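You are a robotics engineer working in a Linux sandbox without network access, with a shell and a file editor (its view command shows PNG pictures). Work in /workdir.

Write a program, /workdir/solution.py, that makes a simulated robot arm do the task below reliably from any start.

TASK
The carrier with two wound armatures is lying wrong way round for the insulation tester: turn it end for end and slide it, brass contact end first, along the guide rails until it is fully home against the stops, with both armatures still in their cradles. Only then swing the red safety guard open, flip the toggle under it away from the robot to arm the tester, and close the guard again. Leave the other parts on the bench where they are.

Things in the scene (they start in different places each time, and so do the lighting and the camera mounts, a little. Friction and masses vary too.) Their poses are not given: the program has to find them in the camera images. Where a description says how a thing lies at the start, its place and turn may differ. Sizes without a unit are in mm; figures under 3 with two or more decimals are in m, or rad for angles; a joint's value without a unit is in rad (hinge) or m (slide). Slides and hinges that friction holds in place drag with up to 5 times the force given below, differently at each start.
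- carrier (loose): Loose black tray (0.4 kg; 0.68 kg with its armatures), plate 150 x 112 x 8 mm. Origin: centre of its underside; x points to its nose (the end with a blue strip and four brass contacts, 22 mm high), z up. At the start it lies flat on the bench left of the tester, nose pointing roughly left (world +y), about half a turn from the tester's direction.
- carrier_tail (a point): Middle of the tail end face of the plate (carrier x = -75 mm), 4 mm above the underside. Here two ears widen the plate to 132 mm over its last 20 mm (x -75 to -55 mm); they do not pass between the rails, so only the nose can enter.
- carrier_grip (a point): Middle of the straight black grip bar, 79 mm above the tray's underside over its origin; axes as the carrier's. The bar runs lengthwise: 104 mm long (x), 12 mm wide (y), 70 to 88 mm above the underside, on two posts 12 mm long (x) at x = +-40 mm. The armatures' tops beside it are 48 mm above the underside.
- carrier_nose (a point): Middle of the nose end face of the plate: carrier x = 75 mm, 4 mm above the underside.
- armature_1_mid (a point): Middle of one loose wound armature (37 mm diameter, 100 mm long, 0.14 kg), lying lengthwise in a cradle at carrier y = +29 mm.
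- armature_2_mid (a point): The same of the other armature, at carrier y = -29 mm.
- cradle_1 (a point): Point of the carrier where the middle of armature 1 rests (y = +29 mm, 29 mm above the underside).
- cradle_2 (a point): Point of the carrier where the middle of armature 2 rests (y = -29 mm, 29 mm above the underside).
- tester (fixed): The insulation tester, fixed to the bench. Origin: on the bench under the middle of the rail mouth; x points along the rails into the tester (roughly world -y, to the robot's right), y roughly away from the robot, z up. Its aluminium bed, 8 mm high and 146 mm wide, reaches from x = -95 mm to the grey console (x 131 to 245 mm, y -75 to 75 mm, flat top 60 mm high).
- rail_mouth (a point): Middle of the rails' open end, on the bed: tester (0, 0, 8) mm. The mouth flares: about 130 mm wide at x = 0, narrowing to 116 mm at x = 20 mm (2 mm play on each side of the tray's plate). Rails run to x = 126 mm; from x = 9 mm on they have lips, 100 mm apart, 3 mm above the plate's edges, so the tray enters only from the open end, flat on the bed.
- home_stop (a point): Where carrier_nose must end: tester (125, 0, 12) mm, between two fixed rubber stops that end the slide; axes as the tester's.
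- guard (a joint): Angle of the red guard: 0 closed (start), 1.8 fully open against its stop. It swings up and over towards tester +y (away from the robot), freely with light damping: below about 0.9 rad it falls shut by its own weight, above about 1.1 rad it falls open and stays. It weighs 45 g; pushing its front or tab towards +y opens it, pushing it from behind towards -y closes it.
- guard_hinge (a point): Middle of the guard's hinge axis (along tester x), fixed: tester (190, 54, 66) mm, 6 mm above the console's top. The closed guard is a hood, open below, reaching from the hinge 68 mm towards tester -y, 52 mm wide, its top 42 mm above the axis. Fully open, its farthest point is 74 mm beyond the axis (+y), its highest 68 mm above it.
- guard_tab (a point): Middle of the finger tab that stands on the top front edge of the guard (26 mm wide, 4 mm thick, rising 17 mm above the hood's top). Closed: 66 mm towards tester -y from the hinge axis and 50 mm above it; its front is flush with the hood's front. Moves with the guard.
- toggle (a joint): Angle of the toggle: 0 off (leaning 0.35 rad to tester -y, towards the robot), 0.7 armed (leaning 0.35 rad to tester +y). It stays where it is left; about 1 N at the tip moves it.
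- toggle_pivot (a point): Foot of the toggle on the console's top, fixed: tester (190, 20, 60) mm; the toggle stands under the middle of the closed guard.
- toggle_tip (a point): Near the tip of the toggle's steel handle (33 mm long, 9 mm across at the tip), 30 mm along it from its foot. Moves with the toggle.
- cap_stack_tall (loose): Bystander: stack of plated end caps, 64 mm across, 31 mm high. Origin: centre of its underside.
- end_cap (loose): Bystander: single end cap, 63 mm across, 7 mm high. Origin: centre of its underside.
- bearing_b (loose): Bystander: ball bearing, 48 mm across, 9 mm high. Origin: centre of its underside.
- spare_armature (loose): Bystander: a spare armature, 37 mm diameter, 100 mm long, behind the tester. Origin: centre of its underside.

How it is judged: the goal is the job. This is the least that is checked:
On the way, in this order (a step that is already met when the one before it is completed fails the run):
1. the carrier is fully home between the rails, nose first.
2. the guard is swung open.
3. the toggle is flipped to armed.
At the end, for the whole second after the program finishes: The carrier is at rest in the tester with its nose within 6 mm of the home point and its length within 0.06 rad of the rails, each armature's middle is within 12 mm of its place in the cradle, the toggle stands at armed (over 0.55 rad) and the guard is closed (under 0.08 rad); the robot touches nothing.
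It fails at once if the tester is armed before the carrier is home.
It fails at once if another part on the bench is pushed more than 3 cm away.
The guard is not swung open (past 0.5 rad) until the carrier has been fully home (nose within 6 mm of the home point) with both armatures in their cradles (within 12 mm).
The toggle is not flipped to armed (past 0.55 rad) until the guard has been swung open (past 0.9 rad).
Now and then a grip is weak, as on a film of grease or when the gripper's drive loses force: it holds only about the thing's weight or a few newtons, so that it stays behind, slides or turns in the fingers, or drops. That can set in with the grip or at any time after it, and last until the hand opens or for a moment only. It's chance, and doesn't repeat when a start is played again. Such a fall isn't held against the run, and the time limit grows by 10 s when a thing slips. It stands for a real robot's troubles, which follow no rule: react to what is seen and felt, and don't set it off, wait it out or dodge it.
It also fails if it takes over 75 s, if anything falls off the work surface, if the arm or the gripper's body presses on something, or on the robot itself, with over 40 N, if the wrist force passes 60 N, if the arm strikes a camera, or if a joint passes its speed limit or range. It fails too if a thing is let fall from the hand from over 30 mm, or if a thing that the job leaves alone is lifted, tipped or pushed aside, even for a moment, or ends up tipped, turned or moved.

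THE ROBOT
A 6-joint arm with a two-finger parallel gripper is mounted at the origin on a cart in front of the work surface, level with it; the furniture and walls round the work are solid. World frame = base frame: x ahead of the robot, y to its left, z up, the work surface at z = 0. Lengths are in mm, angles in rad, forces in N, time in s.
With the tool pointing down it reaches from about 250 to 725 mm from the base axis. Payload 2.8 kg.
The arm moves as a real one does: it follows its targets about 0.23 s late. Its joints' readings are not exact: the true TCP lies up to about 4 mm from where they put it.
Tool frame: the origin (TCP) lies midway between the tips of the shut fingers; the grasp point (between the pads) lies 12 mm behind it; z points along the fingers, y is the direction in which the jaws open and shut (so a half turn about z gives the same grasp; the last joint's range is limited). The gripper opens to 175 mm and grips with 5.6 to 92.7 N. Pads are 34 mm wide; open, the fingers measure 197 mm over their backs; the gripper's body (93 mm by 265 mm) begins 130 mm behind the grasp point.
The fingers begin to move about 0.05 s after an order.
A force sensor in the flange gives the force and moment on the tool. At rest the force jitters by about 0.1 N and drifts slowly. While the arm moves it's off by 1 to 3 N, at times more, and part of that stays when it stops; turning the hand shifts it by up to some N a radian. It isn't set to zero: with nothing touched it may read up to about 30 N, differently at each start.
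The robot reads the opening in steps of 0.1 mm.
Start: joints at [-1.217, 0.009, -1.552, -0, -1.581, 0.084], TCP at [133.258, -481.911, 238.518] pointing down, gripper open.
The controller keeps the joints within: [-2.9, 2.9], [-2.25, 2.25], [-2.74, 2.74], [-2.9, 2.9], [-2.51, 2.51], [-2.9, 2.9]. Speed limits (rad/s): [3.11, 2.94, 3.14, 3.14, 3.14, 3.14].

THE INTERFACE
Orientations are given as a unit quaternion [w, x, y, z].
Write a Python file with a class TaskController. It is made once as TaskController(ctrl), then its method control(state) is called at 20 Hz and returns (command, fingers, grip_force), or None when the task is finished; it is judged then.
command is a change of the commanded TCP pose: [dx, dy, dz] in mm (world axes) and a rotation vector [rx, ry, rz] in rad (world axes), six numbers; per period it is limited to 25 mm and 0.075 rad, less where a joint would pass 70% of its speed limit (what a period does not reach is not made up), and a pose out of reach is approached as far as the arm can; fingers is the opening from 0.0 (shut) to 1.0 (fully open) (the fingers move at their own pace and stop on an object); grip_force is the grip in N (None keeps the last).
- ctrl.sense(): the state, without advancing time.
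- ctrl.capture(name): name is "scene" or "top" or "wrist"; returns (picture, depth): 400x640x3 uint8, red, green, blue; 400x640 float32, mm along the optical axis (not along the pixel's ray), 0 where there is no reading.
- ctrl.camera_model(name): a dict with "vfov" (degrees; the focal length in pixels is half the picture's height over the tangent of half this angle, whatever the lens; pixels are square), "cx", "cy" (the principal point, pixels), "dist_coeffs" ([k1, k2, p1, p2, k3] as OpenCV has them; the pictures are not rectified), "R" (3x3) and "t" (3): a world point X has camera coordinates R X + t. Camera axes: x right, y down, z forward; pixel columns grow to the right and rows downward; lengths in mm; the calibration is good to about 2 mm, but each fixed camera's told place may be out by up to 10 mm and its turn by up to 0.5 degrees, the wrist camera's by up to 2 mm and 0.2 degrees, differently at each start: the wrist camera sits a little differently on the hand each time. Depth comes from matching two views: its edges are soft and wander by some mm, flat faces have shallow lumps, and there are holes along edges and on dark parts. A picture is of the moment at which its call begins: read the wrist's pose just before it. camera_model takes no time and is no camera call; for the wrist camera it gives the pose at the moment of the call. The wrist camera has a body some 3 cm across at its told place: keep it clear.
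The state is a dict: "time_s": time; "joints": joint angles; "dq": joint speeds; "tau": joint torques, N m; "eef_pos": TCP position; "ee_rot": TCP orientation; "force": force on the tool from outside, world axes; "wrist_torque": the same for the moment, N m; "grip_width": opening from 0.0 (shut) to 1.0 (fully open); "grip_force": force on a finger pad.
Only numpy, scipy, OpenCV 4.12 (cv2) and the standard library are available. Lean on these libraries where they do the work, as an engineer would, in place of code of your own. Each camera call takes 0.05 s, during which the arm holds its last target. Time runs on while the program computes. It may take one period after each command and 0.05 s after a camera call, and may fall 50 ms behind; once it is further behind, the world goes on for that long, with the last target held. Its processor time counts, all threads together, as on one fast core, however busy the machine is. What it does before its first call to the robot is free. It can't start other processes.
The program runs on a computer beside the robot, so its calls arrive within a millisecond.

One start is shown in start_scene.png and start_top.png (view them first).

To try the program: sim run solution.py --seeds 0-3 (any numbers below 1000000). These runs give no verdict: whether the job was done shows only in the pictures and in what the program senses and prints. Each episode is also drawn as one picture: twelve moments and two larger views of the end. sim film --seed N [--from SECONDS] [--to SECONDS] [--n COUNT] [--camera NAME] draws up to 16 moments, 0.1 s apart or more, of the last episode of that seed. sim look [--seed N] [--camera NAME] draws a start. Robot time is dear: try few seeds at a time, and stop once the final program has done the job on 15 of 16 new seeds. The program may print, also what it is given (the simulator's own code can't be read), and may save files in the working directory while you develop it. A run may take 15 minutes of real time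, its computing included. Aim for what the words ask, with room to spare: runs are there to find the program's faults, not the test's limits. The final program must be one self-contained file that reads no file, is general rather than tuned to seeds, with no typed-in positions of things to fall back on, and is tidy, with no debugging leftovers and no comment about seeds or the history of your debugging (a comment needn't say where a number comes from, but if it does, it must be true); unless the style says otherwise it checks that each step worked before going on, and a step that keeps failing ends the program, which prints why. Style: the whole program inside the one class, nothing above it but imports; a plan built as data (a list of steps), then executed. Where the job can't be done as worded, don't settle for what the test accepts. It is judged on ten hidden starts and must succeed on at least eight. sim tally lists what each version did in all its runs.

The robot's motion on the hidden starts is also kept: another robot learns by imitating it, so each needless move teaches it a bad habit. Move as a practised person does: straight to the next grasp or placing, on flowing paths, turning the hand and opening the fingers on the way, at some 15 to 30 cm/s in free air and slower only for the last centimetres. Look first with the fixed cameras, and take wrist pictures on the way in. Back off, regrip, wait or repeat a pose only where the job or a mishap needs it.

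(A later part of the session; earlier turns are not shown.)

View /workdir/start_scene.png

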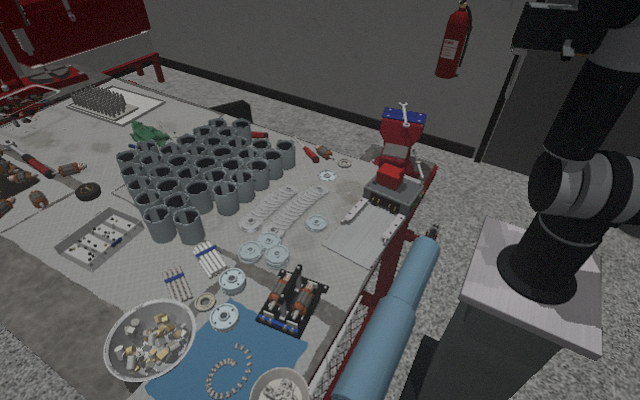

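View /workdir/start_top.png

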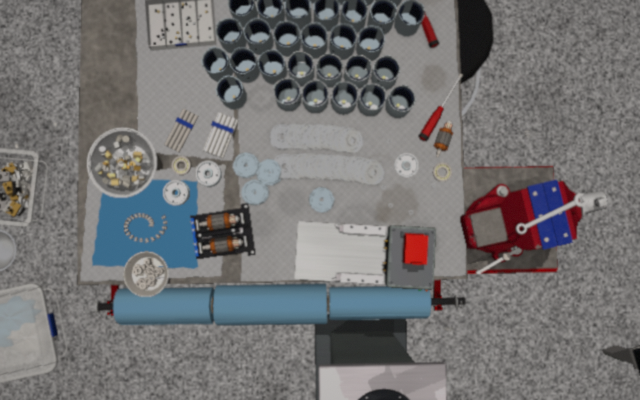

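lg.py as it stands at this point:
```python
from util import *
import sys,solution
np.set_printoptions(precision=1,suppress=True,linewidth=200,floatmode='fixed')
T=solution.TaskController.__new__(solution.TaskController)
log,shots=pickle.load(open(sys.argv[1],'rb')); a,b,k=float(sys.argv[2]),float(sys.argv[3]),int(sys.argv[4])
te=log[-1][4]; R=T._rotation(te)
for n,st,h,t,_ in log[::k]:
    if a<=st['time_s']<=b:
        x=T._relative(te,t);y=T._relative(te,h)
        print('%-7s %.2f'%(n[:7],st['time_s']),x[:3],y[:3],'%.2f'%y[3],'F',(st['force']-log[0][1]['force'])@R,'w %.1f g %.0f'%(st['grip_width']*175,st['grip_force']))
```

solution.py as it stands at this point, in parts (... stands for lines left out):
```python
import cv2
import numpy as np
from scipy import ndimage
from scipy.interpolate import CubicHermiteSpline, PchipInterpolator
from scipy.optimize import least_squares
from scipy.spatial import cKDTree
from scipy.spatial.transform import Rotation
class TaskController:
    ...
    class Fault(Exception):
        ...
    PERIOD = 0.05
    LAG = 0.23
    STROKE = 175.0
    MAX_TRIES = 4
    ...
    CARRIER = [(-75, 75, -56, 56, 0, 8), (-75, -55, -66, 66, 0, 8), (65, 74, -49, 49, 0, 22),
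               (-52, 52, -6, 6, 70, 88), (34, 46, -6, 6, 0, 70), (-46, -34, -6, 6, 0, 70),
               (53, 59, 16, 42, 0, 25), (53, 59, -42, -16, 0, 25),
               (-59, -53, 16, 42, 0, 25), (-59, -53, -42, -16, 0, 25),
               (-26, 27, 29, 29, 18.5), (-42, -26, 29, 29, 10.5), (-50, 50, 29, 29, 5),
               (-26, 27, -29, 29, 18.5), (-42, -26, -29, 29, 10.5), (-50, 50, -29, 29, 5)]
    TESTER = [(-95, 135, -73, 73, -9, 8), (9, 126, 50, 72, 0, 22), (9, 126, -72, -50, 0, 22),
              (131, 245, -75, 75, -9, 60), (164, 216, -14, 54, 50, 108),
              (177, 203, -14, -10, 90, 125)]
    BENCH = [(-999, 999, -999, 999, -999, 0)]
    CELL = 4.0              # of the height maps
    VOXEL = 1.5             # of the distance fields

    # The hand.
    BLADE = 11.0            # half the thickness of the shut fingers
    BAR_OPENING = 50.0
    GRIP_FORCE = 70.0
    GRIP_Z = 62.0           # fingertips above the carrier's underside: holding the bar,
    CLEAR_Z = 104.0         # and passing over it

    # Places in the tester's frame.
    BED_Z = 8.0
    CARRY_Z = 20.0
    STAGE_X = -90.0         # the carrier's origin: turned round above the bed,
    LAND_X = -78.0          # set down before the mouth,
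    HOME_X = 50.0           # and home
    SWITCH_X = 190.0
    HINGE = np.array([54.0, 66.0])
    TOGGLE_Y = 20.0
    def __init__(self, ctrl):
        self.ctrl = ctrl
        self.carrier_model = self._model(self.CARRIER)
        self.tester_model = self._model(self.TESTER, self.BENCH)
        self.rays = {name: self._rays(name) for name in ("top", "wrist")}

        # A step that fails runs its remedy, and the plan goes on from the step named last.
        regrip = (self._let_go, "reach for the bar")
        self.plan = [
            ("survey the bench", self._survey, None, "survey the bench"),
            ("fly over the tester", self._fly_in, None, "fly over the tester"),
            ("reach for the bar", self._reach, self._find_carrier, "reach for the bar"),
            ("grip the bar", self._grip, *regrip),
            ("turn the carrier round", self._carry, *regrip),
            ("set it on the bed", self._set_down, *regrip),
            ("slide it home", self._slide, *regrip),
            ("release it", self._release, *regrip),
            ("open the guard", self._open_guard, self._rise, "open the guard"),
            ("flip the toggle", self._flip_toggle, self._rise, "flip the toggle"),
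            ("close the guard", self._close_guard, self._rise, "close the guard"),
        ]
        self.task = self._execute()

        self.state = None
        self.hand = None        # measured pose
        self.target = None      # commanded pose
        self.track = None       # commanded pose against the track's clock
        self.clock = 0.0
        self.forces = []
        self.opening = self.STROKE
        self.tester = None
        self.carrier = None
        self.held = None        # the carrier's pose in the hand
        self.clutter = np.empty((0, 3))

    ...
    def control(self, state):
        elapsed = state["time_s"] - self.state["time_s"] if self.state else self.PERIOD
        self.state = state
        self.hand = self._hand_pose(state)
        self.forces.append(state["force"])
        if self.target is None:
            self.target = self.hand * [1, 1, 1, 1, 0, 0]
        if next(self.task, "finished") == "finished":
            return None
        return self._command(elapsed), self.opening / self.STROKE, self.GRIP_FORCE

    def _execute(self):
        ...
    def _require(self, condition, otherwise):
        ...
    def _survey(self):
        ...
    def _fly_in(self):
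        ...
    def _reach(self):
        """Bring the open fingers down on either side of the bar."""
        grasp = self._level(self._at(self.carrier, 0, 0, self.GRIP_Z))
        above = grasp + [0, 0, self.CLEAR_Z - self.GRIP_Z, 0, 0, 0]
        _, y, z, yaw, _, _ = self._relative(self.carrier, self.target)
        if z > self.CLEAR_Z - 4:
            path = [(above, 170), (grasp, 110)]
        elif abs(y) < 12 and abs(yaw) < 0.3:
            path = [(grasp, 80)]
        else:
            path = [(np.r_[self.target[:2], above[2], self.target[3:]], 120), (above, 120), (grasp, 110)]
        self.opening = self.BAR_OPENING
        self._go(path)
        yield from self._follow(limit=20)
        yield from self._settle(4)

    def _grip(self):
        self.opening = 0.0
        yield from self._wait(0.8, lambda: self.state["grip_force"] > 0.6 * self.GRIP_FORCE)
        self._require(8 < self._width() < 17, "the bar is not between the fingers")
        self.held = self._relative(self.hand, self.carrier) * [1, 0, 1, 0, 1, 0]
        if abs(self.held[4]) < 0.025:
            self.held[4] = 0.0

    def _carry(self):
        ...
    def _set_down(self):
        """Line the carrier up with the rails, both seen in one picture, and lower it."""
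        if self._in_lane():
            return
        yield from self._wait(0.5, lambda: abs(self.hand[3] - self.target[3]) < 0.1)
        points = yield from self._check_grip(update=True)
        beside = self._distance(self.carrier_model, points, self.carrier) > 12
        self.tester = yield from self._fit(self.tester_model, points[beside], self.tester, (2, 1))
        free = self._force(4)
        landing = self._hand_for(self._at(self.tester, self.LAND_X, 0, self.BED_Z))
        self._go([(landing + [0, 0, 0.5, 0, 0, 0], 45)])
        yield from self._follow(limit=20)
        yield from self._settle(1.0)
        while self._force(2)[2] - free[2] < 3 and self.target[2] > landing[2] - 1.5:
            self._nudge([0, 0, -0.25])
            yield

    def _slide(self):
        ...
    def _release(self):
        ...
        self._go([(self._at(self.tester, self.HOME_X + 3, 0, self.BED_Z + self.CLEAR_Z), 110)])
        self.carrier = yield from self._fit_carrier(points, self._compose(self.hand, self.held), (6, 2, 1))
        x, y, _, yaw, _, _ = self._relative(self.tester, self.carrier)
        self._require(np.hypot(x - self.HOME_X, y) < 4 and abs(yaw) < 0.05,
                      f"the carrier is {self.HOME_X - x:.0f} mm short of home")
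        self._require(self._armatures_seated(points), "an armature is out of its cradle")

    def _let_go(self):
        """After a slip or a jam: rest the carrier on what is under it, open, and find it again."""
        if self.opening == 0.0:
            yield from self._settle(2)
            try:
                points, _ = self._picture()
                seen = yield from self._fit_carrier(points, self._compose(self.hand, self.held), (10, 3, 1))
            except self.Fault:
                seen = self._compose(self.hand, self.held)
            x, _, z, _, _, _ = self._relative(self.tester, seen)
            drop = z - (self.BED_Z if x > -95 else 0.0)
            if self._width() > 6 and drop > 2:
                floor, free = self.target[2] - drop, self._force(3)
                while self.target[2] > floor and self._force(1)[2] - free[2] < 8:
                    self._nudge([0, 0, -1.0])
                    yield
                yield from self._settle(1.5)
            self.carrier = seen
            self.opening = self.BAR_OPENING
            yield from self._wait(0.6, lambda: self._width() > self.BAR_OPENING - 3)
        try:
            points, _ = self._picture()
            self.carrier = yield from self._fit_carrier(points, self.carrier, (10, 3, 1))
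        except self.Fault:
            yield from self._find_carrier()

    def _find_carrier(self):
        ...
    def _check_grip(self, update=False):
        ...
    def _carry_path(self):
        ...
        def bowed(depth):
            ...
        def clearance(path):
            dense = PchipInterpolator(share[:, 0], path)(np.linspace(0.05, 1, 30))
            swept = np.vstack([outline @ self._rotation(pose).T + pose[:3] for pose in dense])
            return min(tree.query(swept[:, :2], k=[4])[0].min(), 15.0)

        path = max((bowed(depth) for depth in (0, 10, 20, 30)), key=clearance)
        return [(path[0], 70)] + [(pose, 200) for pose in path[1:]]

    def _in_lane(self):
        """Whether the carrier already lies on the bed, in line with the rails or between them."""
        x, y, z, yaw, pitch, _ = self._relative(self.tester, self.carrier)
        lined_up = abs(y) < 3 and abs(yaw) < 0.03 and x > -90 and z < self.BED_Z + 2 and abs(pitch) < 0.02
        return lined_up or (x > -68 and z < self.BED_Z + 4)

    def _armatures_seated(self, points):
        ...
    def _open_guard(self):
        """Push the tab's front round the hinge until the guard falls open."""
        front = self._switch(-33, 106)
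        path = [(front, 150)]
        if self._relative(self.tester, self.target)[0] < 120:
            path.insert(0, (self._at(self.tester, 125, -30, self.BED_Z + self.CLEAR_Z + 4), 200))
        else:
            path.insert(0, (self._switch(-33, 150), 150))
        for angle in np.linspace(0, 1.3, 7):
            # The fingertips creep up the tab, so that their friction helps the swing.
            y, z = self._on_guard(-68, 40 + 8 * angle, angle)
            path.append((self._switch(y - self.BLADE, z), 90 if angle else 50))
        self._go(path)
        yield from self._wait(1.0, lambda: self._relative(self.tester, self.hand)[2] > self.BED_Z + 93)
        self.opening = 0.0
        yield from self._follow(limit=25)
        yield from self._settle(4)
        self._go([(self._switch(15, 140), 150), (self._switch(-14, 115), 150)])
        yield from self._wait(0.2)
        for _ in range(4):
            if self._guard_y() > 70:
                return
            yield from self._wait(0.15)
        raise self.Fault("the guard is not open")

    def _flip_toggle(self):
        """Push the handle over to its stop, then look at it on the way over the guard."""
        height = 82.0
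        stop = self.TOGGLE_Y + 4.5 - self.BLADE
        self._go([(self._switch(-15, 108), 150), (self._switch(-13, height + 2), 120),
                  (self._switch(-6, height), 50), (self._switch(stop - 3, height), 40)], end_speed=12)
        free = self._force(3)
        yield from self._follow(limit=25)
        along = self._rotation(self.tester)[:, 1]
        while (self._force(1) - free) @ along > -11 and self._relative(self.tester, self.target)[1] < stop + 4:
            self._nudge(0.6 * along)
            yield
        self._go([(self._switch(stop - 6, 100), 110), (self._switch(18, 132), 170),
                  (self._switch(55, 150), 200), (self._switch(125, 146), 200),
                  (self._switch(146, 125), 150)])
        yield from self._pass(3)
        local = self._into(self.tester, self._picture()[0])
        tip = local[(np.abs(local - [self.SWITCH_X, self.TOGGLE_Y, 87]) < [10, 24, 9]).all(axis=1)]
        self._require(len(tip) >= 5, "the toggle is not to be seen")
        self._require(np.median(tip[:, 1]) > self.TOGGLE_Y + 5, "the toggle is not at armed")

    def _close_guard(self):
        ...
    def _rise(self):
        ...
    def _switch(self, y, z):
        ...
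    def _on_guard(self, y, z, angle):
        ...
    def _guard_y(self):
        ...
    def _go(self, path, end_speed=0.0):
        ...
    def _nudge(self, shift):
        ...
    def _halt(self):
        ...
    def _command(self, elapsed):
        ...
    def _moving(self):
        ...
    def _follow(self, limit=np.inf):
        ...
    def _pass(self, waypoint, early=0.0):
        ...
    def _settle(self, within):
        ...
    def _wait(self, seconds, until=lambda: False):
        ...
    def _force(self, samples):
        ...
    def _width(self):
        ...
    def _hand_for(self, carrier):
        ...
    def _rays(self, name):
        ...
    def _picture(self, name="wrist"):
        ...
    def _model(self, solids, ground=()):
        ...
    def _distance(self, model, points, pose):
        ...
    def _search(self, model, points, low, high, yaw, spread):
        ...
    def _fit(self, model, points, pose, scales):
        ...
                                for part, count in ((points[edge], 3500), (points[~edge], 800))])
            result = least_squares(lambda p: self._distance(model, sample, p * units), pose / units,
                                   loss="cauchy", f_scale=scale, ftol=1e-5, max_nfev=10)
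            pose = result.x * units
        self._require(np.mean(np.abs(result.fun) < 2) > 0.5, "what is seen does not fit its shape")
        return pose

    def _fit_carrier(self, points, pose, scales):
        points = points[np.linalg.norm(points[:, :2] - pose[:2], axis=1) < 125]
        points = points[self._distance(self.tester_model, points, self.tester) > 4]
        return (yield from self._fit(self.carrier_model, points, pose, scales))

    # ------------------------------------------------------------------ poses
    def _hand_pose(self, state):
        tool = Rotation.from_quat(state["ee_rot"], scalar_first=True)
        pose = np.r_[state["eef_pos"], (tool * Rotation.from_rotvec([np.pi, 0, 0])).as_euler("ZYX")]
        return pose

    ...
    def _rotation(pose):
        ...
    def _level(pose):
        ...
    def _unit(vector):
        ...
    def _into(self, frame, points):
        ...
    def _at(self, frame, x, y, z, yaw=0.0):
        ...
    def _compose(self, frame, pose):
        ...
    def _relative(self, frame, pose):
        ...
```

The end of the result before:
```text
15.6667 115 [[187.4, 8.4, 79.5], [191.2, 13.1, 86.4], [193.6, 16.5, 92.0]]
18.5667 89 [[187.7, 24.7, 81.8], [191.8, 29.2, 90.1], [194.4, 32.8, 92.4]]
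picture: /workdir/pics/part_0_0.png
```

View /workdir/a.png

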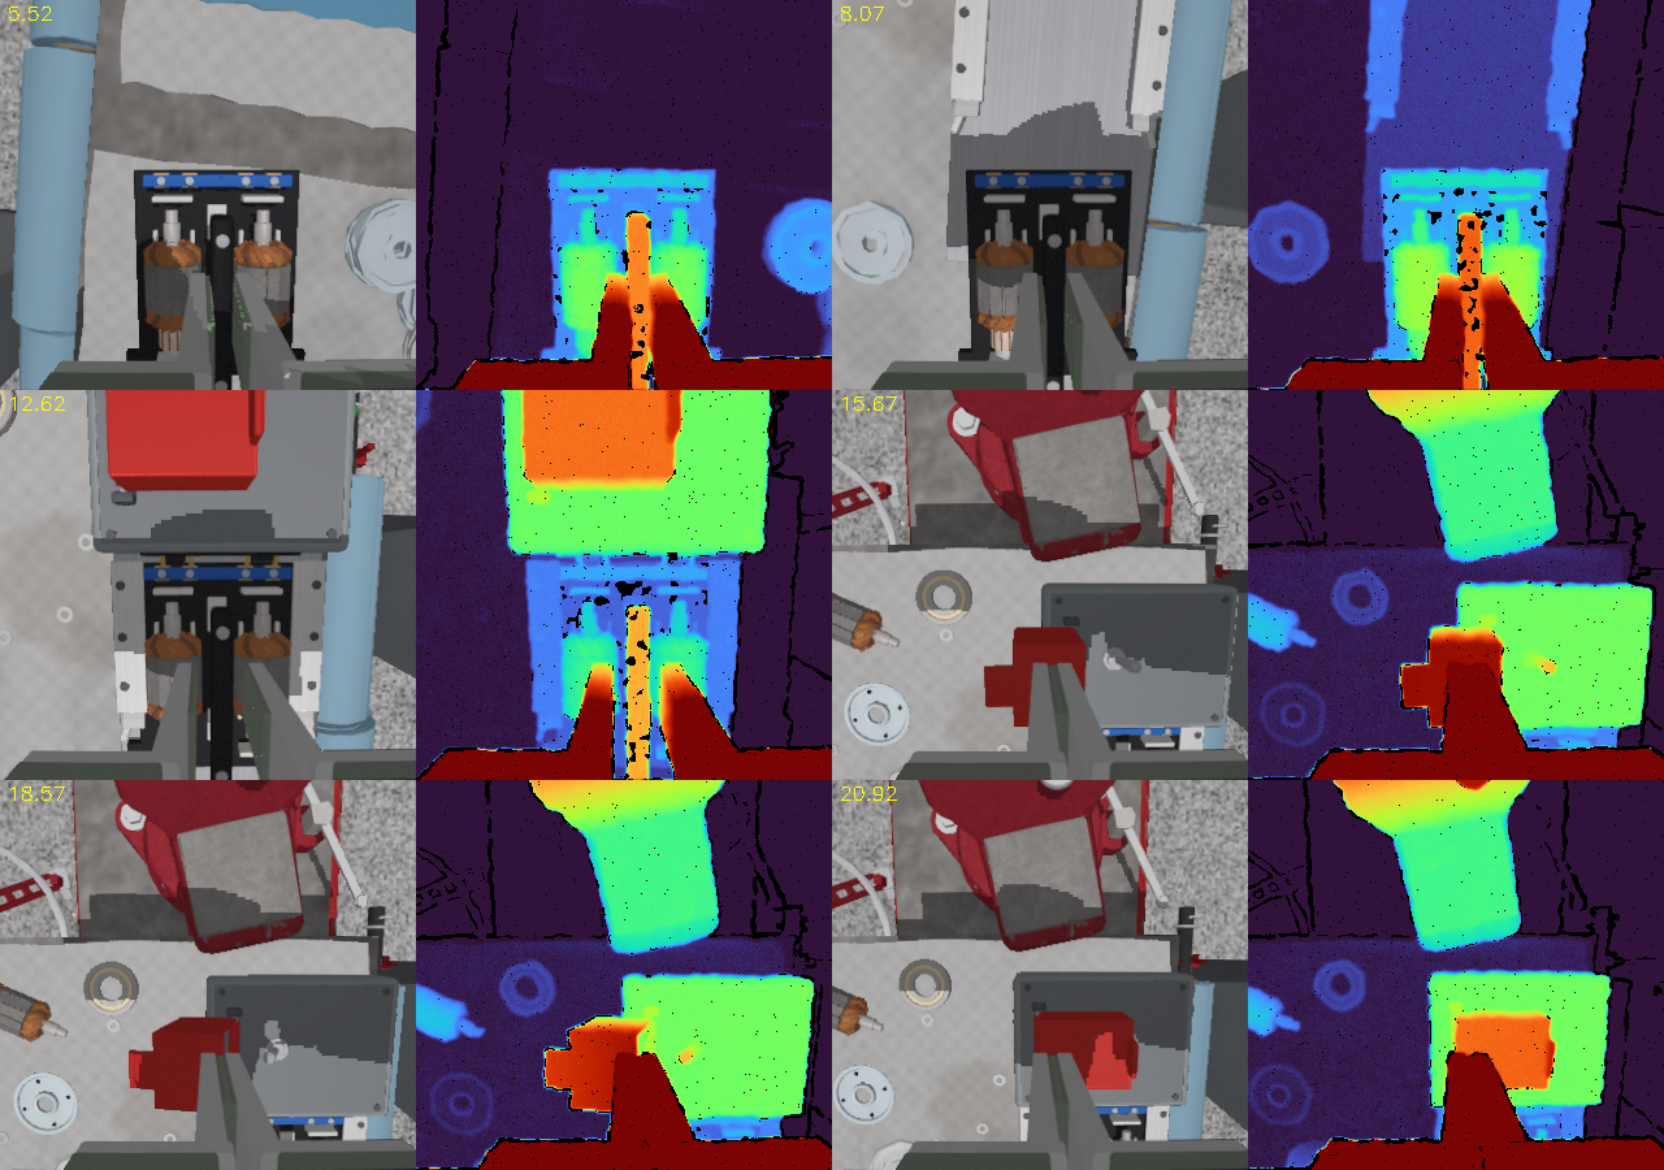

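```bash
cd /workdir; python3 - <<'E'
s=open('solution.py').read()
def rep(a,b):
    global s
    assert s.count(a)==1,a
    s=s.replace(a,b)
def between(a,b,new):
    global s
    i=s.index(a); j=s.index(b,i); s=s[:i]+new+s[j:]
rep('''        self.forces.append(state["force"])
        if self.target is None:
            self.target = self.hand * [1, 1, 1, 1, 0, 0]
''','''        if self.target is None:
            self.target = self._level(self.hand)
            self.bias = state["force"] @ self._rotation(self.hand)
        self.forces.append(state["force"] - self._rotation(self.hand) @ self.bias)
''')
rep('''        self.forces = []
''','''        self.bias = None        # of the force sensor; it turns with the hand
        self.forces = []
        self.gliding = None     # force felt with half the carrier's weight on the bed
''')
rep('''    def _grip(self):
''','''    def _grip(self):
        self.gliding = self._force(3) - [0, 0, self.WEIGHT / 2]
''')
rep('''    BENCH = [''','''    WEIGHT = 6.7            # of the loaded carrier, N
    BENCH = [''')
between('''        free = self._force(4)
        landing''','''    def _let_go''','''        self.gliding = self._force(4) + [0, 0, self.WEIGHT / 2]
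        self._go([(self._hand_for(self._on_bed(self.LAND_X - 7, 2.5)), 70),
                  (self._hand_for(self._on_bed(self.LAND_X, 0.0)), 30)], end_speed=self.ENTRY_SPEED)
        yield from self._follow(limit=25)

    def _slide(self):
        """Push the carrier along the rails, giving way sideways and in height, up to the stops."""
        axes = self._rotation(self._level(self.tester))
        speed, sunk = self.ENTRY_SPEED, 0.0
        while True:
            force = (self._force(1) - self.gliding) @ axes
            to_go, ahead = (self.HOME_X - self._relative(self.tester, self._compose(pose, self.held))[0]
                            for pose in (self.hand, self.target))
            if to_go < 4 and (force[0] < -9 or ahead < -6):
                break
            self._require(np.linalg.norm(force) < 25, "the carrier jams")
            self._require(self._width() > 6, "the fingers slid off the bar")
            speed = min(speed + 15, 50 if to_go > 105 else 120, max(12, 5 * ahead))
            sideways = 0.02 * (force[1] - np.clip(force[1], -3, 3))
            down = min(-0.012 * force[2], 1.5 - sunk)
            sunk += down
            self._nudge(axes @ [speed * self.PERIOD, sideways, -down])
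            yield
        self._halt()
        yield

    def _release(self):
        """Open the fingers and, rising, make sure that the carrier is home with its armatures."""
        self.opening = self.BAR_OPENING
        yield from self._wait(0.5, lambda: self._width() > 20)
        points, _ = self._picture()
        self.carrier = self._compose(self.hand, self.held)
        self._go([(self._at(self.tester, self.HOME_X + 8, 0, self.BED_Z + self.CLEAR_Z), 110)])
        self.carrier = yield from self._fit_carrier(points, self.carrier, (6, 1.5))
        self.tester = yield from self._fit_tester(points)
        x, y, _, yaw, _, _ = self._relative(self.tester, self.carrier)
        self._require(np.hypot(x - self.HOME_X, y) < 4 and abs(yaw) < 0.05,
                      f"the carrier is {self.HOME_X - x:.0f} mm short of home")
        self._require(self._armatures_seated(points), "an armature is out of its cradle")

''')
rep('''        beside = self._distance(self.carrier_model, points, self.carrier) > 12
        self.tester = yield from self._fit(self.tester_model, points[beside], self.tester, (2, 1))
''','''        self.tester = yield from self._fit_tester(points)
''')
rep('''    def _fit_carrier(''','''    def _fit_tester(self, points):
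        points = points[(np.abs(self._into(self.carrier, points)[:, :2]) > [84, 48]).any(axis=1)
                        & (self._distance(self.carrier_model, points, self.carrier) > 5)]
        return (yield from self._fit(self.tester_model, points, self.tester, (2, 1)))

    def _fit_carrier(''')
rep('''    def _in_lane(self):''','''    def _on_bed(self, x, height):
        """The carrier's pose in line with the rails, at the bed's height by the rail mouth."""
        pose = self._at(self.tester, x, 0, 0)
        pose[2] = self._at(self.tester, 20, 0, self.BED_Z + height)[2]
        return pose

    def _in_lane(self):''')
rep("    GRIP_FORCE = 70.0\n","    GRIP_FORCE = 70.0\n    ENTRY_SPEED = 35.0\n")
between('''        front = self._switch(-33, 106)''','''        for angle in np.linspace(0, 1.3''','''        x, _, z, _, _, _ = self._relative(self.tester, self.target)
        over_bar = self.BED_Z + self.CLEAR_Z
        if x < 120:
            path = [(self._at(self.tester, x + 10, 0, max(z, over_bar - 3)), 120),
                    (self._at(self.tester, 135, -31, over_bar + 3), 200)]
        else:
            path = [(self._switch(-34, 150), 150)]
        path.append((self._switch(-34, 106), 150))
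''')
rep("np.linspace(0, 1.3, 7)","np.linspace(0, 1.35, 7)")
rep('''        yield from self._settle(4)
        self._go([(self._switch(15, 140), 150), (self._switch(-14, 115), 150)])
        yield from self._wait(0.2)
''','''        yield from self._wait(0.1)
        self._go([(self._switch(15, 140), 150), (self._switch(-16, 115), 150)])
        yield from self._wait(0.35)
''')
rep("self._switch(-15, 108), 150), (self._switch(-13, height + 2)","self._switch(-18, 108), 150), (self._switch(-16, height + 2)")
rep("self.TOGGLE_Y + 5,","self.TOGGLE_Y + 6,")
rep("@ along > -11","@ along > -10")
rep('''        pose = np.r_[state["eef_pos"], (tool * Rotation.from_rotvec([np.pi, 0, 0])).as_euler("ZYX")]
        return pose''','''        return np.r_[state["eef_pos"], (tool * Rotation.from_rotvec([np.pi, 0, 0])).as_euler("ZYX")]''')
open('solution.py','w').write(s)
E
cat solution.py dbg.py > dev.py; sim run dev.py --seeds 1-4
```

```text
seed 1: ran (21.22 s, 0.07 s of it while the program computed)
  peaks (forces smoothed over 0.04 s; joint_speed as a share of its limit): {'wrist_N': 14.64, 'joint_speed': 0.43}
  printed:
    2.47 T [439.869 120.299   0.686  -1.48    0.002   0.002]
    3.62 C inT [-296.666   37.617   -0.125    2.877    0.       0.004] inH [ 104.29    15.488 -168.493    0.217   -0.002    0.002]
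    5.72 C inT [-295.071   35.194   17.159    2.825   -0.005   -0.002] inH [ -0.619   1.603 -62.332   0.004  -0.006  -0.002]
    7.92 C inT [-97.395   1.308  22.605   0.088  -0.009  -0.006] inH [ -0.582   1.565 -62.316   0.004  -0.006  -0.001]
    8.07 T [442.072 117.32    1.099  -1.483   0.005   0.003]
    11.27 C inT [50.303  0.299  8.247  0.003 -0.004 -0.003] inH [ -2.908   1.221 -62.399   0.002   0.001  -0.001]
    11.42 T [441.336 116.335   1.815  -1.475   0.004   0.002]
    Done: carrier home, tester armed, guard closed
    survey@0.0 fly@0.2 reach@3.8 grip@4.8 turn@5.1 set@7.9 slide@8.8 release@11.1 open@11.5 flip@14.7 close@17.3
    logs/080647_44134.pkl
seed 2: ran (21.27 s, 0.07 s of it while the program computed)
  peaks (forces smoothed over 0.04 s; joint_speed as a share of its limit): {'wrist_N': 14.58, 'joint_speed': 0.42}
  printed:
    2.32 T [434.988  72.311   2.627  -1.645   0.002   0.007]
    3.42 C inT [-298.238   -8.977    0.037    3.075   -0.001    0.004] inH [ 113.263   18.911 -167.498    0.179   -0.003   -0.002]
    5.52 C inT [-296.201   -9.425   16.6      3.023   -0.01     0.002] inH [ -0.37   -0.349 -63.291   0.002  -0.011  -0.003]
    7.87 C inT [-96.214  -2.878  21.536   0.087  -0.013  -0.009] inH [ -0.321  -0.325 -63.33    0.001  -0.011  -0.001]
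    8.02 T [435.427  71.309   2.672  -1.65    0.004   0.001]
    11.17 C inT [49.868  0.199  7.617  0.001 -0.005 -0.004] inH [ -2.55   -0.338 -63.39   -0.001   0.001  -0.003]
    11.32 T [435.893  72.081   3.276  -1.652   0.008  -0.001]
    Done: carrier home, tester armed, guard closed
    survey@0.0 fly@0.2 reach@3.6 grip@4.6 turn@4.9 set@7.8 slide@8.7 release@11.0 open@11.4 flip@14.6 close@17.4
    logs/080651_43589.pkl
seed 3: ran (21.02 s, 0.07 s of it while the program computed)
  peaks (forces smoothed over 0.04 s; joint_speed as a share of its limit): {'wrist_N': 15.33, 'joint_speed': 0.42}
  printed:
    2.27 T [433.452  68.88    3.584  -1.551   0.003   0.006]
    3.38 C inT [-295.269    7.477   -0.781    2.82     0.003    0.005] inH [ 117.264   42.611 -165.789    0.19    -0.001    0.001]
    5.53 C inT [-293.801    6.841   15.995    2.776   -0.006    0.007] inH [ -0.174   0.154 -63.245   0.007  -0.01    0.003]
    7.67 C inT [-98.016  -0.416  19.322   0.097  -0.01   -0.005] inH [ -0.314   0.121 -65.696   0.004  -0.007   0.002]
    7.83 T [433.48   65.988   3.204  -1.555   0.005   0.005]
    10.97 C inT [50.001  0.313  8.015  0.006 -0.005 -0.005] inH [ -2.111  -0.091 -65.817   0.005  -0.001  -0.002]
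    11.12 T [433.93   66.324   3.959  -1.556   0.007   0.003]
    Done: carrier home, tester armed, guard closed
    survey@0.0 fly@0.2 reach@3.6 grip@4.6 turn@4.9 set@7.6 slide@8.5 release@10.8 open@11.2 flip@14.3 close@17.1
    logs/080646_43393.pkl
seed 4: ran (21.47 s, 0.07 s of it while the program computed)
  peaks (forces smoothed over 0.04 s; joint_speed as a share of its limit): {'wrist_N': 15.84, 'joint_speed': 0.44}
  printed:
    2.37 T [448.801  87.823  -0.667  -1.65    0.003  -0.001]
    3.52 C inT [-237.483  -21.864   -0.383   -2.992    0.002    0.   ] inH [ 109.785  -20.945 -169.676    0.193   -0.001    0.002]
    5.62 C inT [-235.747  -22.695   16.809   -3.038   -0.006   -0.003] inH [ -0.767   0.211 -62.685   0.004  -0.009  -0.001]
    8.12 C inT [-94.38   -4.769  22.267   0.098  -0.015   0.   ] inH [ -0.705   0.231 -62.791  -0.     -0.012  -0.   ]
    8.27 T [448.101  84.19   -0.133  -1.65    0.008   0.   ]
    11.47 C inT [49.592  0.571  8.167 -0.001 -0.006 -0.002] inH [ -2.443  -0.084 -62.727  -0.002  -0.001  -0.004]
    11.62 T [447.807  84.455   0.423  -1.648   0.005   0.001]
    Done: carrier home, tester armed, guard closed
    survey@0.0 fly@0.2 reach@3.7 grip@4.7 turn@5.0 set@8.1 slide@9.0 release@11.3 open@11.7 flip@14.9 close@17.6
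    logs/080648_44781.pkl
seed 1 drawn, picture: /workdir/pics/film_14_1.png
seed 2 drawn, picture: /workdir/pics/film_14_2.png
seed 3 drawn, picture: /workdir/pics/film_14_3.png
seed 4 drawn, picture: /workdir/pics/film_14_4.png
4 run
```

```bash
cd /workdir; for f in logs/080647_44134.pkl logs/080646_43393.pkl; do python3 lg.py $f 7.8 12.6 2; echo; done; python3 lg.py logs/080646_43393.pkl 4.8 7.8 1 | cut -c1-200 | awk 'NR%1==0' | sed 's/\[[^]]*\] \[[^]]*\]//'
```

View /workdir/pics/film_14_3.png

```text
set it  7.87 [-94.1  -0.5  81.9] [-103.8   -0.0   83.6] 0.11 F [ 0.3 -0.7 -7.6] w 11.7 g 70
set it  8.02 [-94.1  -0.5  81.9] [-98.0  -1.1  83.7] 0.03 F [ 0.2 -1.0 -6.7] w 11.7 g 70
set it  8.12 [-94.1  -0.5  81.9] [-96.5  -0.9  83.3] 0.01 F [ 0.1 -1.0 -7.0] w 11.7 g 70
set it  8.22 [-92.9  -0.4  80.1] [-95.5  -0.9  82.8] 0.00 F [-0.3 -0.9 -8.0] w 11.7 g 70
set it  8.32 [-90.1  -0.1  76.1] [-94.8  -0.8  82.3] -0.00 F [ 0.1 -1.6 -7.3] w 11.7 g 70
set it  8.42 [-86.8   0.1  72.5] [-93.7  -0.4  81.2] -0.00 F [-0.2 -1.1 -6.6] w 11.7 g 70
set it  8.52 [-84.1   0.1  70.9] [-91.6  -0.1  78.8] -0.01 F [-0.1 -1.7 -6.9] w 11.7 g 70
set it  8.62 [-81.3   0.1  70.0] [-88.7   0.1  75.9] -0.01 F [-0.1 -1.2 -7.7] w 11.7 g 70
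set it  8.72 [-78.6   0.0  69.2] [-85.8   0.2  73.5] -0.01 F [ 0.2 -1.4 -7.8] w 11.7 g 70
slide i 8.82 [-73.6   0.0  69.1] [-82.9   0.1  71.6] -0.01 F [ 0.6 -1.3 -7.1] w 11.7 g 70
slide i 8.92 [-68.6  -0.0  69.0] [-79.9  -0.2  69.7] -0.01 F [-0.5 -1.8 -7.9] w 11.7 g 70
slide i 9.02 [-63.6  -0.1  69.1] [-76.6  -0.0  69.2] -0.01 F [-1.3 -0.8 -5.8] w 11.7 g 70
slide i 9.12 [-58.6  -0.1  69.1] [-71.9  -0.1  69.2] -0.01 F [-1.3 -1.1 -4.6] w 11.7 g 70
slide i 9.22 [-53.6  -0.2  69.1] [-66.9  -0.2  69.2] -0.01 F [-1.3 -0.8 -4.9] w 11.7 g 70
slide i 9.32 [-48.6  -0.2  69.1] [-61.9  -0.3  69.3] -0.01 F [-1.5 -1.2 -5.9] w 11.7 g 70
slide i 9.42 [-43.6  -0.3  69.0] [-56.9  -0.4  69.3] -0.01 F [-1.3 -1.2 -6.0] w 11.7 g 70
slide i 9.52 [-36.4  -0.3  69.0] [-51.9  -0.4  69.3] -0.01 F [-1.2 -1.4 -5.4] w 11.7 g 70
slide i 9.62 [-26.1  -0.4  69.0] [-46.9  -0.3  69.3] -0.01 F [-1.8 -1.3 -5.0] w 11.7 g 70
slide i 9.72 [-14.1  -0.5  69.1] [-40.5  -0.3  69.3] -0.01 F [-2.1 -0.9 -4.7] w 11.7 g 70
slide i 9.82 [-2.1 -0.6 69.1] [-31.8  -0.3  69.3] -0.01 F [-2.1 -0.6 -4.2] w 11.7 g 70
slide i 9.92 [ 9.9 -0.7 69.1] [-21.2  -0.3  69.4] -0.01 F [-1.8 -1.4 -5.0] w 11.7 g 70
slide i 10.02 [21.9 -0.8 69.2] [-9.6 -0.3 69.4] -0.01 F [-2.2 -1.0 -5.2] w 11.7 g 70
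slide i 10.12 [33.2 -0.9 69.2] [ 2.4 -0.3 69.4] -0.01 F [-0.6 -0.9 -5.4] w 11.7 g 70
slide i 10.22 [40.3 -1.0 69.2] [14.4 -0.3 69.4] -0.01 F [-0.6 -0.7 -4.9] w 11.7 g 70
slide i 10.32 [44.3 -1.0 69.2] [25.6 -0.4 69.5] -0.01 F [-0.2 -0.6 -4.7] w 11.7 g 70
slide i 10.42 [46.5 -1.0 69.2] [34.6 -0.5 69.5] -0.01 F [-1.2 -1.2 -4.6] w 11.7 g 70
slide i 10.52 [47.8 -1.0 69.1] [40.5 -0.5 69.5] -0.01 F [-0.7 -0.7 -4.6] w 11.7 g 70
slide i 10.62 [49.0 -1.0 69.1] [44.1 -0.6 69.5] -0.01 F [-1.2 -0.4 -4.7] w 11.7 g 70
slide i 10.72 [50.2 -1.1 69.1] [46.2 -0.6 69.5] -0.01 F [-2.3 -1.4 -4.0] w 11.7 g 70
slide i 10.82 [51.4 -1.1 69.1] [47.8 -0.6 69.5] -0.01 F [-2.3 -1.1 -3.6] w 11.7 g 70
slide i 10.92 [52.6 -1.1 69.1] [49.2 -0.7 69.5] -0.01 F [-2.6 -0.7 -3.4] w 11.7 g 70
slide i 11.02 [53.8 -1.1 69.2] [50.4 -0.7 69.6] -0.01 F [-7.9 -2.1  0.8] w 11.7 g 70
release 11.12 [50.7 -0.7 69.7] [51.0 -0.7 69.8] -0.01 F [-10.7  -4.9   3.4] w 11.7 g 70
release 11.22 [50.7 -0.7 69.7] [52.0 -0.5 69.9] -0.01 F [ 0.5 -0.5  0.7] w 17.2 g 0
release 11.37 [51.5 -0.6 74.8] [52.0 -0.5 69.9] -0.01 F [ 0.1 -0.9  0.0] w 46.2 g 0
release 11.47 [52.7 -0.4 82.3] [52.1 -1.0 69.9] -0.01 F [ 0.3 -0.1 -0.3] w 49.5 g 0
open th 11.57 [55.3 -0.0 94.7] [52.3 -2.3 71.7] -0.01 F [ 0.5 -1.4 -1.7] w 49.9 g 0
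open th 11.67 [ 60.3   0.1 106.9] [52.3 -1.7 78.1] -0.01 F [ 0.8 -1.7 -1.6] w 49.9 g 0
open th 11.77 [ 69.1  -2.2 110.6] [53.9 -0.7 88.4] -0.00 F [-0.1 -0.9 -0.2] w 50.1 g 0
open th 11.87 [ 86.5 -11.2 112.7] [57.8  0.4 99.5] -0.00 F [-0.5 -1.1  1.0] w 50.1 g 0
open th 11.97 [108.4 -22.2 114.2] [ 65.3  -1.0 106.6] 0.00 F [-0.2 -0.8 -1.4] w 50.1 g 0
open th 12.07 [129.3 -30.0 114.9] [ 78.7  -5.5 111.8] 0.00 F [-0.8  0.4  0.1] w 34.3 g 0
open th 12.17 [147.3 -32.1 114.2] [ 96.9 -14.0 114.6] 0.00 F [-0.8 -1.1 -0.5] w 10.3 g 0
open th 12.27 [166.8 -33.6 111.2] [116.6 -21.7 116.4] 0.00 F [-0.4 -1.4 -0.3] w 1.3 g 0
open th 12.37 [182.9 -34.4 107.7] [135.8 -26.4 116.8] -0.00 F [ 0.3 -1.4  0.0] w 0.4 g 0
open th 12.47 [190.0 -34.0 106.0] [154.6 -30.6 116.0] -0.00 F [-0.0 -1.8  1.1] w 0.4 g 0
open th 12.57 [190.0 -30.0 106.0] [171.4 -33.0 113.6] -0.00 F [ 1.1 -0.8  0.9] w 0.4 g 0

set it  7.83 [-92.8  -0.7  82.6] [-96.2  -1.2  84.3] 0.03 F [ 0.7  0.1 -7.0] w 11.7 g 70
set it  7.92 [-92.4  -0.7  82.1] [-94.8  -1.2  83.8] 0.02 F [ 0.7  0.1 -7.1] w 11.7 g 70
set it  8.03 [-90.0  -0.5  79.4] [-93.9  -1.1  83.3] 0.01 F [ 0.1  0.1 -6.6] w 11.7 g 70
set it  8.12 [-86.7  -0.4  76.1] [-93.1  -0.9  82.7] 0.01 F [ 0.4  0.5 -6.8] w 11.7 g 70
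set it  8.22 [-83.8  -0.3  74.3] [-91.3  -0.6  80.9] 0.00 F [ 0.0  0.1 -7.1] w 11.7 g 70
set it  8.32 [-81.1  -0.4  73.3] [-88.5  -0.6  78.3] 0.00 F [ 0.4  0.2 -7.4] w 11.7 g 70
set it  8.43 [-78.1  -0.4  72.4] [-85.4  -0.7  76.0] 0.00 F [ 1.0  0.4 -7.0] w 11.7 g 70
slide i 8.53 [-75.3  -0.4  72.3] [-82.6  -0.6  74.4] 0.00 F [ 0.4  0.5 -7.6] w 11.7 g 70
slide i 8.62 [-70.3  -0.4  72.3] [-80.0  -0.5  73.4] -0.00 F [-0.1  0.4 -7.5] w 11.7 g 70
slide i 8.72 [-65.3  -0.4  72.2] [-77.0  -0.4  72.9] 0.00 F [-0.3  0.6 -7.5] w 11.7 g 70
slide i 8.82 [-60.3  -0.4  72.1] [-73.0  -0.4  72.7] 0.00 F [-0.1 -0.4 -7.6] w 11.7 g 70
slide i 8.93 [-55.3  -0.4  72.1] [-68.2  -0.4  72.6] 0.00 F [ 0.5  0.4 -7.5] w 11.7 g 70
slide i 9.03 [-50.3  -0.4  72.0] [-63.3  -0.3  72.6] 0.00 F [ 0.0  0.7 -7.5] w 11.7 g 70
slide i 9.12 [-45.3  -0.3  72.0] [-58.4  -0.3  72.5] 0.00 F [ 0.6  0.5 -7.5] w 11.7 g 70
slide i 9.22 [-39.6  -0.3  71.9] [-53.4  -0.3  72.4] 0.00 F [ 0.0  0.4 -7.6] w 11.7 g 70
slide i 9.32 [-30.8  -0.3  71.9] [-48.4  -0.3  72.3] 0.00 F [ 0.4 -0.2 -7.3] w 11.7 g 70
slide i 9.43 [-19.3  -0.3  71.9] [-42.8  -0.3  72.3] 0.00 F [-0.5 -0.3 -6.7] w 11.7 g 70
slide i 9.53 [-7.3 -0.3 71.9] [-35.4  -0.2  72.3] 0.00 F [-0.3  0.2 -6.2] w 11.7 g 70
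slide i 9.62 [ 4.7 -0.3 71.9] [-25.6  -0.1  72.3] 0.00 F [-1.0  0.3 -6.0] w 11.7 g 70
slide i 9.72 [16.7 -0.3 72.0] [-14.4   0.1  72.4] 0.00 F [-0.6  0.2 -5.8] w 11.7 g 70
slide i 9.82 [28.7 -0.3 72.0] [-2.7  0.3 72.4] 0.00 F [-0.9  0.2 -5.2] w 11.7 g 70
slide i 9.93 [38.1 -0.3 72.1] [ 9.1  0.4 72.5] 0.00 F [-3.1 -1.1 -2.4] w 11.7 g 70
slide i 10.03 [43.4 -0.3 72.2] [20.3  0.4 72.6] 0.00 F [-6.2 -4.2  0.1] w 11.7 g 70
slide i 10.12 [46.4 -0.4 72.3] [30.2  0.4 72.7] -0.00 F [-6.6 -5.0  0.9] w 11.7 g 70
slide i 10.22 [48.0 -0.5 72.5] [37.7  0.4 72.7] -0.00 F [-5.3 -3.7  0.5] w 11.7 g 70
slide i 10.32 [49.2 -0.5 72.5] [42.7  0.3 72.7] -0.00 F [-4.0 -3.5 -1.6] w 11.7 g 70
slide i 10.43 [50.4 -0.5 72.6] [45.8  0.3 72.7] -0.00 F [-3.0 -2.5 -2.9] w 11.7 g 70
slide i 10.53 [51.6 -0.5 72.6] [47.6  0.3 72.8] -0.00 F [-3.4 -2.0 -3.1] w 11.7 g 70
slide i 10.62 [52.8 -0.5 72.6] [49.0  0.3 72.7] -0.00 F [-1.6 -0.1 -5.2] w 11.7 g 70
slide i 10.72 [54.0 -0.5 72.6] [50.2  0.1 72.8] -0.00 F [-4.0 -0.1 -2.8] w 11.7 g 70
release 10.82 [50.5  0.1 72.9] [50.6  0.0 73.0] 0.00 F [-13.2  -1.7   2.1] w 11.7 g 70
release 10.93 [50.5  0.1 72.9] [51.8  0.1 73.2] 0.00 F [1.5 0.5 0.6] w 17.2 g 0
release 11.07 [51.5 -0.0 78.0] [52.0 -0.2 73.2] -0.00 F [ 0.2  0.3 -0.6] w 46.2 g 0
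release 11.18 [53.0 -0.2 85.4] [52.1 -0.6 73.2] -0.00 F [ 0.2  0.3 -1.0] w 49.5 g 0
open th 11.28 [56.2 -0.1 97.7] [52.2 -1.6 75.1] -0.00 F [ 0.3  0.0 -1.7] w 49.9 g 0
open th 11.38 [ 62.0   0.0 108.5] [52.3 -1.3 81.3] 0.00 F [-0.5  0.5 -1.3] w 49.9 g 0
open th 11.47 [ 73.2  -3.7 111.1] [54.2 -0.6 91.4] 0.00 F [-0.4 -0.4 -1.2] w 50.1 g 0
open th 11.57 [ 92.2 -13.7 113.1] [ 59.0   0.3 101.6] 0.00 F [-0.9  0.4  0.6] w 50.1 g 0
open th 11.68 [114.2 -24.7 114.4] [ 68.1  -1.7 108.1] 0.00 F [-0.3  0.8  0.1] w 44.5 g 0
open th 11.78 [133.9 -30.9 115.0] [ 83.1  -7.1 112.7] 0.00 F [-0.3  0.8 -0.2] w 22.6 g 0
open th 11.88 [152.2 -32.2 113.7] [102.0 -15.9 115.2] 0.00 F [-0.2  0.7 -0.1] w 3.6 g 0
open th 11.97 [171.4 -33.2 110.3] [121.5 -22.9 116.8] -0.00 F [ 0.1 -0.4 -0.8] w 0.4 g 0
open th 12.07 [185.8 -33.8 107.1] [140.5 -27.2 116.8] -0.00 F [ 0.8 -0.0 -1.1] w 0.4 g 0
open th 12.18 [190.0 -33.8 106.0] [158.9 -31.4 115.3] -0.00 F [0.7 0.2 1.2] w 0.4 g 0
open th 12.28 [190.0 -28.6 106.0] [174.4 -34.2 111.6] -0.00 F [ 1.3 -0.2  0.1] w 0.4 g 0
open th 12.38 [190.0 -23.0 107.1] [183.9 -34.4 109.2] -0.00 F [ 1.1 -0.9 -0.3] w 0.4 g 0
open th 12.47 [190.0 -18.0 115.4] [187.7 -31.0 108.1] -0.00 F [ 1.1 -0.6 -0.6] w 0.4 g 0
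open th 12.57 [190.0 -12.4 123.6] [188.9 -26.1 108.5] -0.00 F [-0.2  0.1  0.2] w 0.4 g 1

grip th 4.83  2.82 F [ 1.9 -3.9  0.2] w 22.6 g 0
turn th 4.88  2.82 F [2.7 0.8 2.2] w 11.7 g 69
turn th 4.92  2.82 F [ 2.8 -1.3  3.7] w 11.7 g 70
turn th 4.97  2.82 F [ 2.9 -1.4  4.7] w 11.7 g 70
turn th 5.03  2.82 F [ 3.0 -1.5  4.7] w 11.7 g 70
turn th 5.08  2.82 F [ 3.2 -1.3  4.6] w 11.7 g 70
turn th 5.12  2.82 F [1.5 0.0 3.2] w 11.7 g 70
turn th 5.17  2.82 F [ 0.8 -2.8 -7.1] w 11.7 g 70
turn th 5.22  2.82 F [ 3.1 -4.5 -8.8] w 11.7 g 70
turn th 5.28  2.82 F [ 2.7 -4.3 -9.1] w 11.7 g 70
turn th 5.33  2.82 F [ 2.8 -3.5 -8.0] w 11.7 g 70
turn th 5.38  2.82 F [ 2.3 -3.4 -7.6] w 11.7 g 70
turn th 5.42  2.82 F [ 1.4 -3.3 -6.7] w 11.7 g 70
turn th 5.47  2.80 F [ 1.9 -4.2 -9.2] w 11.7 g 70
turn th 5.53  2.77 F [ 0.4 -3.7 -7.4] w 11.7 g 70
turn th 5.62  2.68 F [ 1.7 -3.2 -6.9] w 11.7 g 70
turn th 5.67  2.64 F [ 1.9 -3.6 -4.9] w 11.9 g 51
turn th 5.72  2.59 F [ 1.7 -4.6 -6.7] w 11.7 g 70
turn th 5.78  2.53 F [ 1.7 -3.6 -7.2] w 11.7 g 70
turn th 5.83  2.47 F [ 0.7 -3.4 -7.7] w 11.7 g 70
turn th 5.88  2.41 F [-0.6 -4.2 -7.8] w 11.7 g 70
turn th 5.92  2.34 F [-0.3 -4.7 -7.5] w 11.7 g 70
turn th 5.97  2.27 F [-0.2 -2.9 -7.4] w 11.7 g 70
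turn th 6.03  2.20 F [ 0.9 -4.4 -7.6] w 11.7 g 70
turn th 6.08  2.12 F [ 0.9 -3.4 -7.2] w 11.7 g 70
turn th 6.12  2.05 F [ 1.2 -3.2 -7.8] w 11.7 g 70
turn th 6.17  1.98 F [ 1.1 -3.6 -7.2] w 11.7 g 70
turn th 6.22  1.91 F [ 0.1 -4.2 -7.7] w 11.7 g 70
turn th 6.28  1.84 F [-0.4 -3.2 -7.9] w 11.7 g 70
turn th 6.33  1.77 F [-0.4 -3.7 -7.4] w 11.7 g 70
turn th 6.38  1.70 F [-0.9 -3.1 -8.3] w 11.7 g 70
turn th 6.42  1.63 F [-0.1 -2.4 -7.8] w 11.7 g 70
turn th 6.47  1.57 F [ 0.1 -3.0 -7.3] w 11.7 g 70
turn th 6.53  1.50 F [-0.6 -3.6 -7.7] w 11.7 g 70
turn th 6.58  1.44 F [-0.9 -2.5 -7.1] w 11.7 g 70
turn th 6.62  1.37 F [-1.7 -2.1 -7.0] w 11.7 g 70
turn th 6.67  1.31 F [-1.4 -2.2 -7.4] w 11.7 g 70
turn th 6.72  1.24 F [-1.4 -1.4 -7.7] w 11.7 g 70
turn th 6.78  1.18 F [-1.5 -1.3 -7.2] w 11.7 g 70
turn th 6.83  1.11 F [-0.7 -2.1 -8.1] w 11.7 g 70
turn th 6.88  1.05 F [-0.8 -1.9 -7.7] w 11.7 g 70
turn th 6.92  0.98 F [-0.8 -1.1 -7.3] w 11.7 g 70
turn th 6.97  0.92 F [-1.3 -1.0 -7.5] w 11.7 g 70
turn th 7.03  0.85 F [-0.0 -0.6 -7.9] w 11.7 g 70
turn th 7.08  0.79 F [-0.3 -0.9 -7.1] w 11.7 g 70
turn th 7.12  0.72 F [-0.9 -0.2 -8.7] w 11.7 g 70
turn th 7.17  0.65 F [-0.3 -1.4 -7.9] w 11.7 g 70
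turn th 7.22  0.59 F [-0.8  0.2 -7.7] w 11.7 g 70
turn th 7.28  0.52 F [-0.5 -0.8 -7.9] w 11.7 g 70
turn th 7.33  0.46 F [ 0.4 -0.3 -7.2] w 11.7 g 70
turn th 7.38  0.40 F [-0.2 -0.7 -6.9] w 11.7 g 70
turn th 7.42  0.34 F [-0.8 -0.2 -7.5] w 11.7 g 70
turn th 7.47  0.28 F [-0.5  0.6 -7.3] w 11.7 g 70
turn th 7.53  0.23 F [ 0.3  0.8 -8.0] w 11.7 g 70
turn th 7.58  0.18 F [ 0.3  0.2 -7.6] w 11.7 g 70
set it  7.62  0.13 F [ 0.4  0.5 -7.8] w 11.7 g 70
set it  7.67  0.10 F [ 1.1  0.0 -7.1] w 11.7 g 70
set it  7.78  0.05 F [ 1.5 -0.0 -7.8] w 11.7 g 70
```

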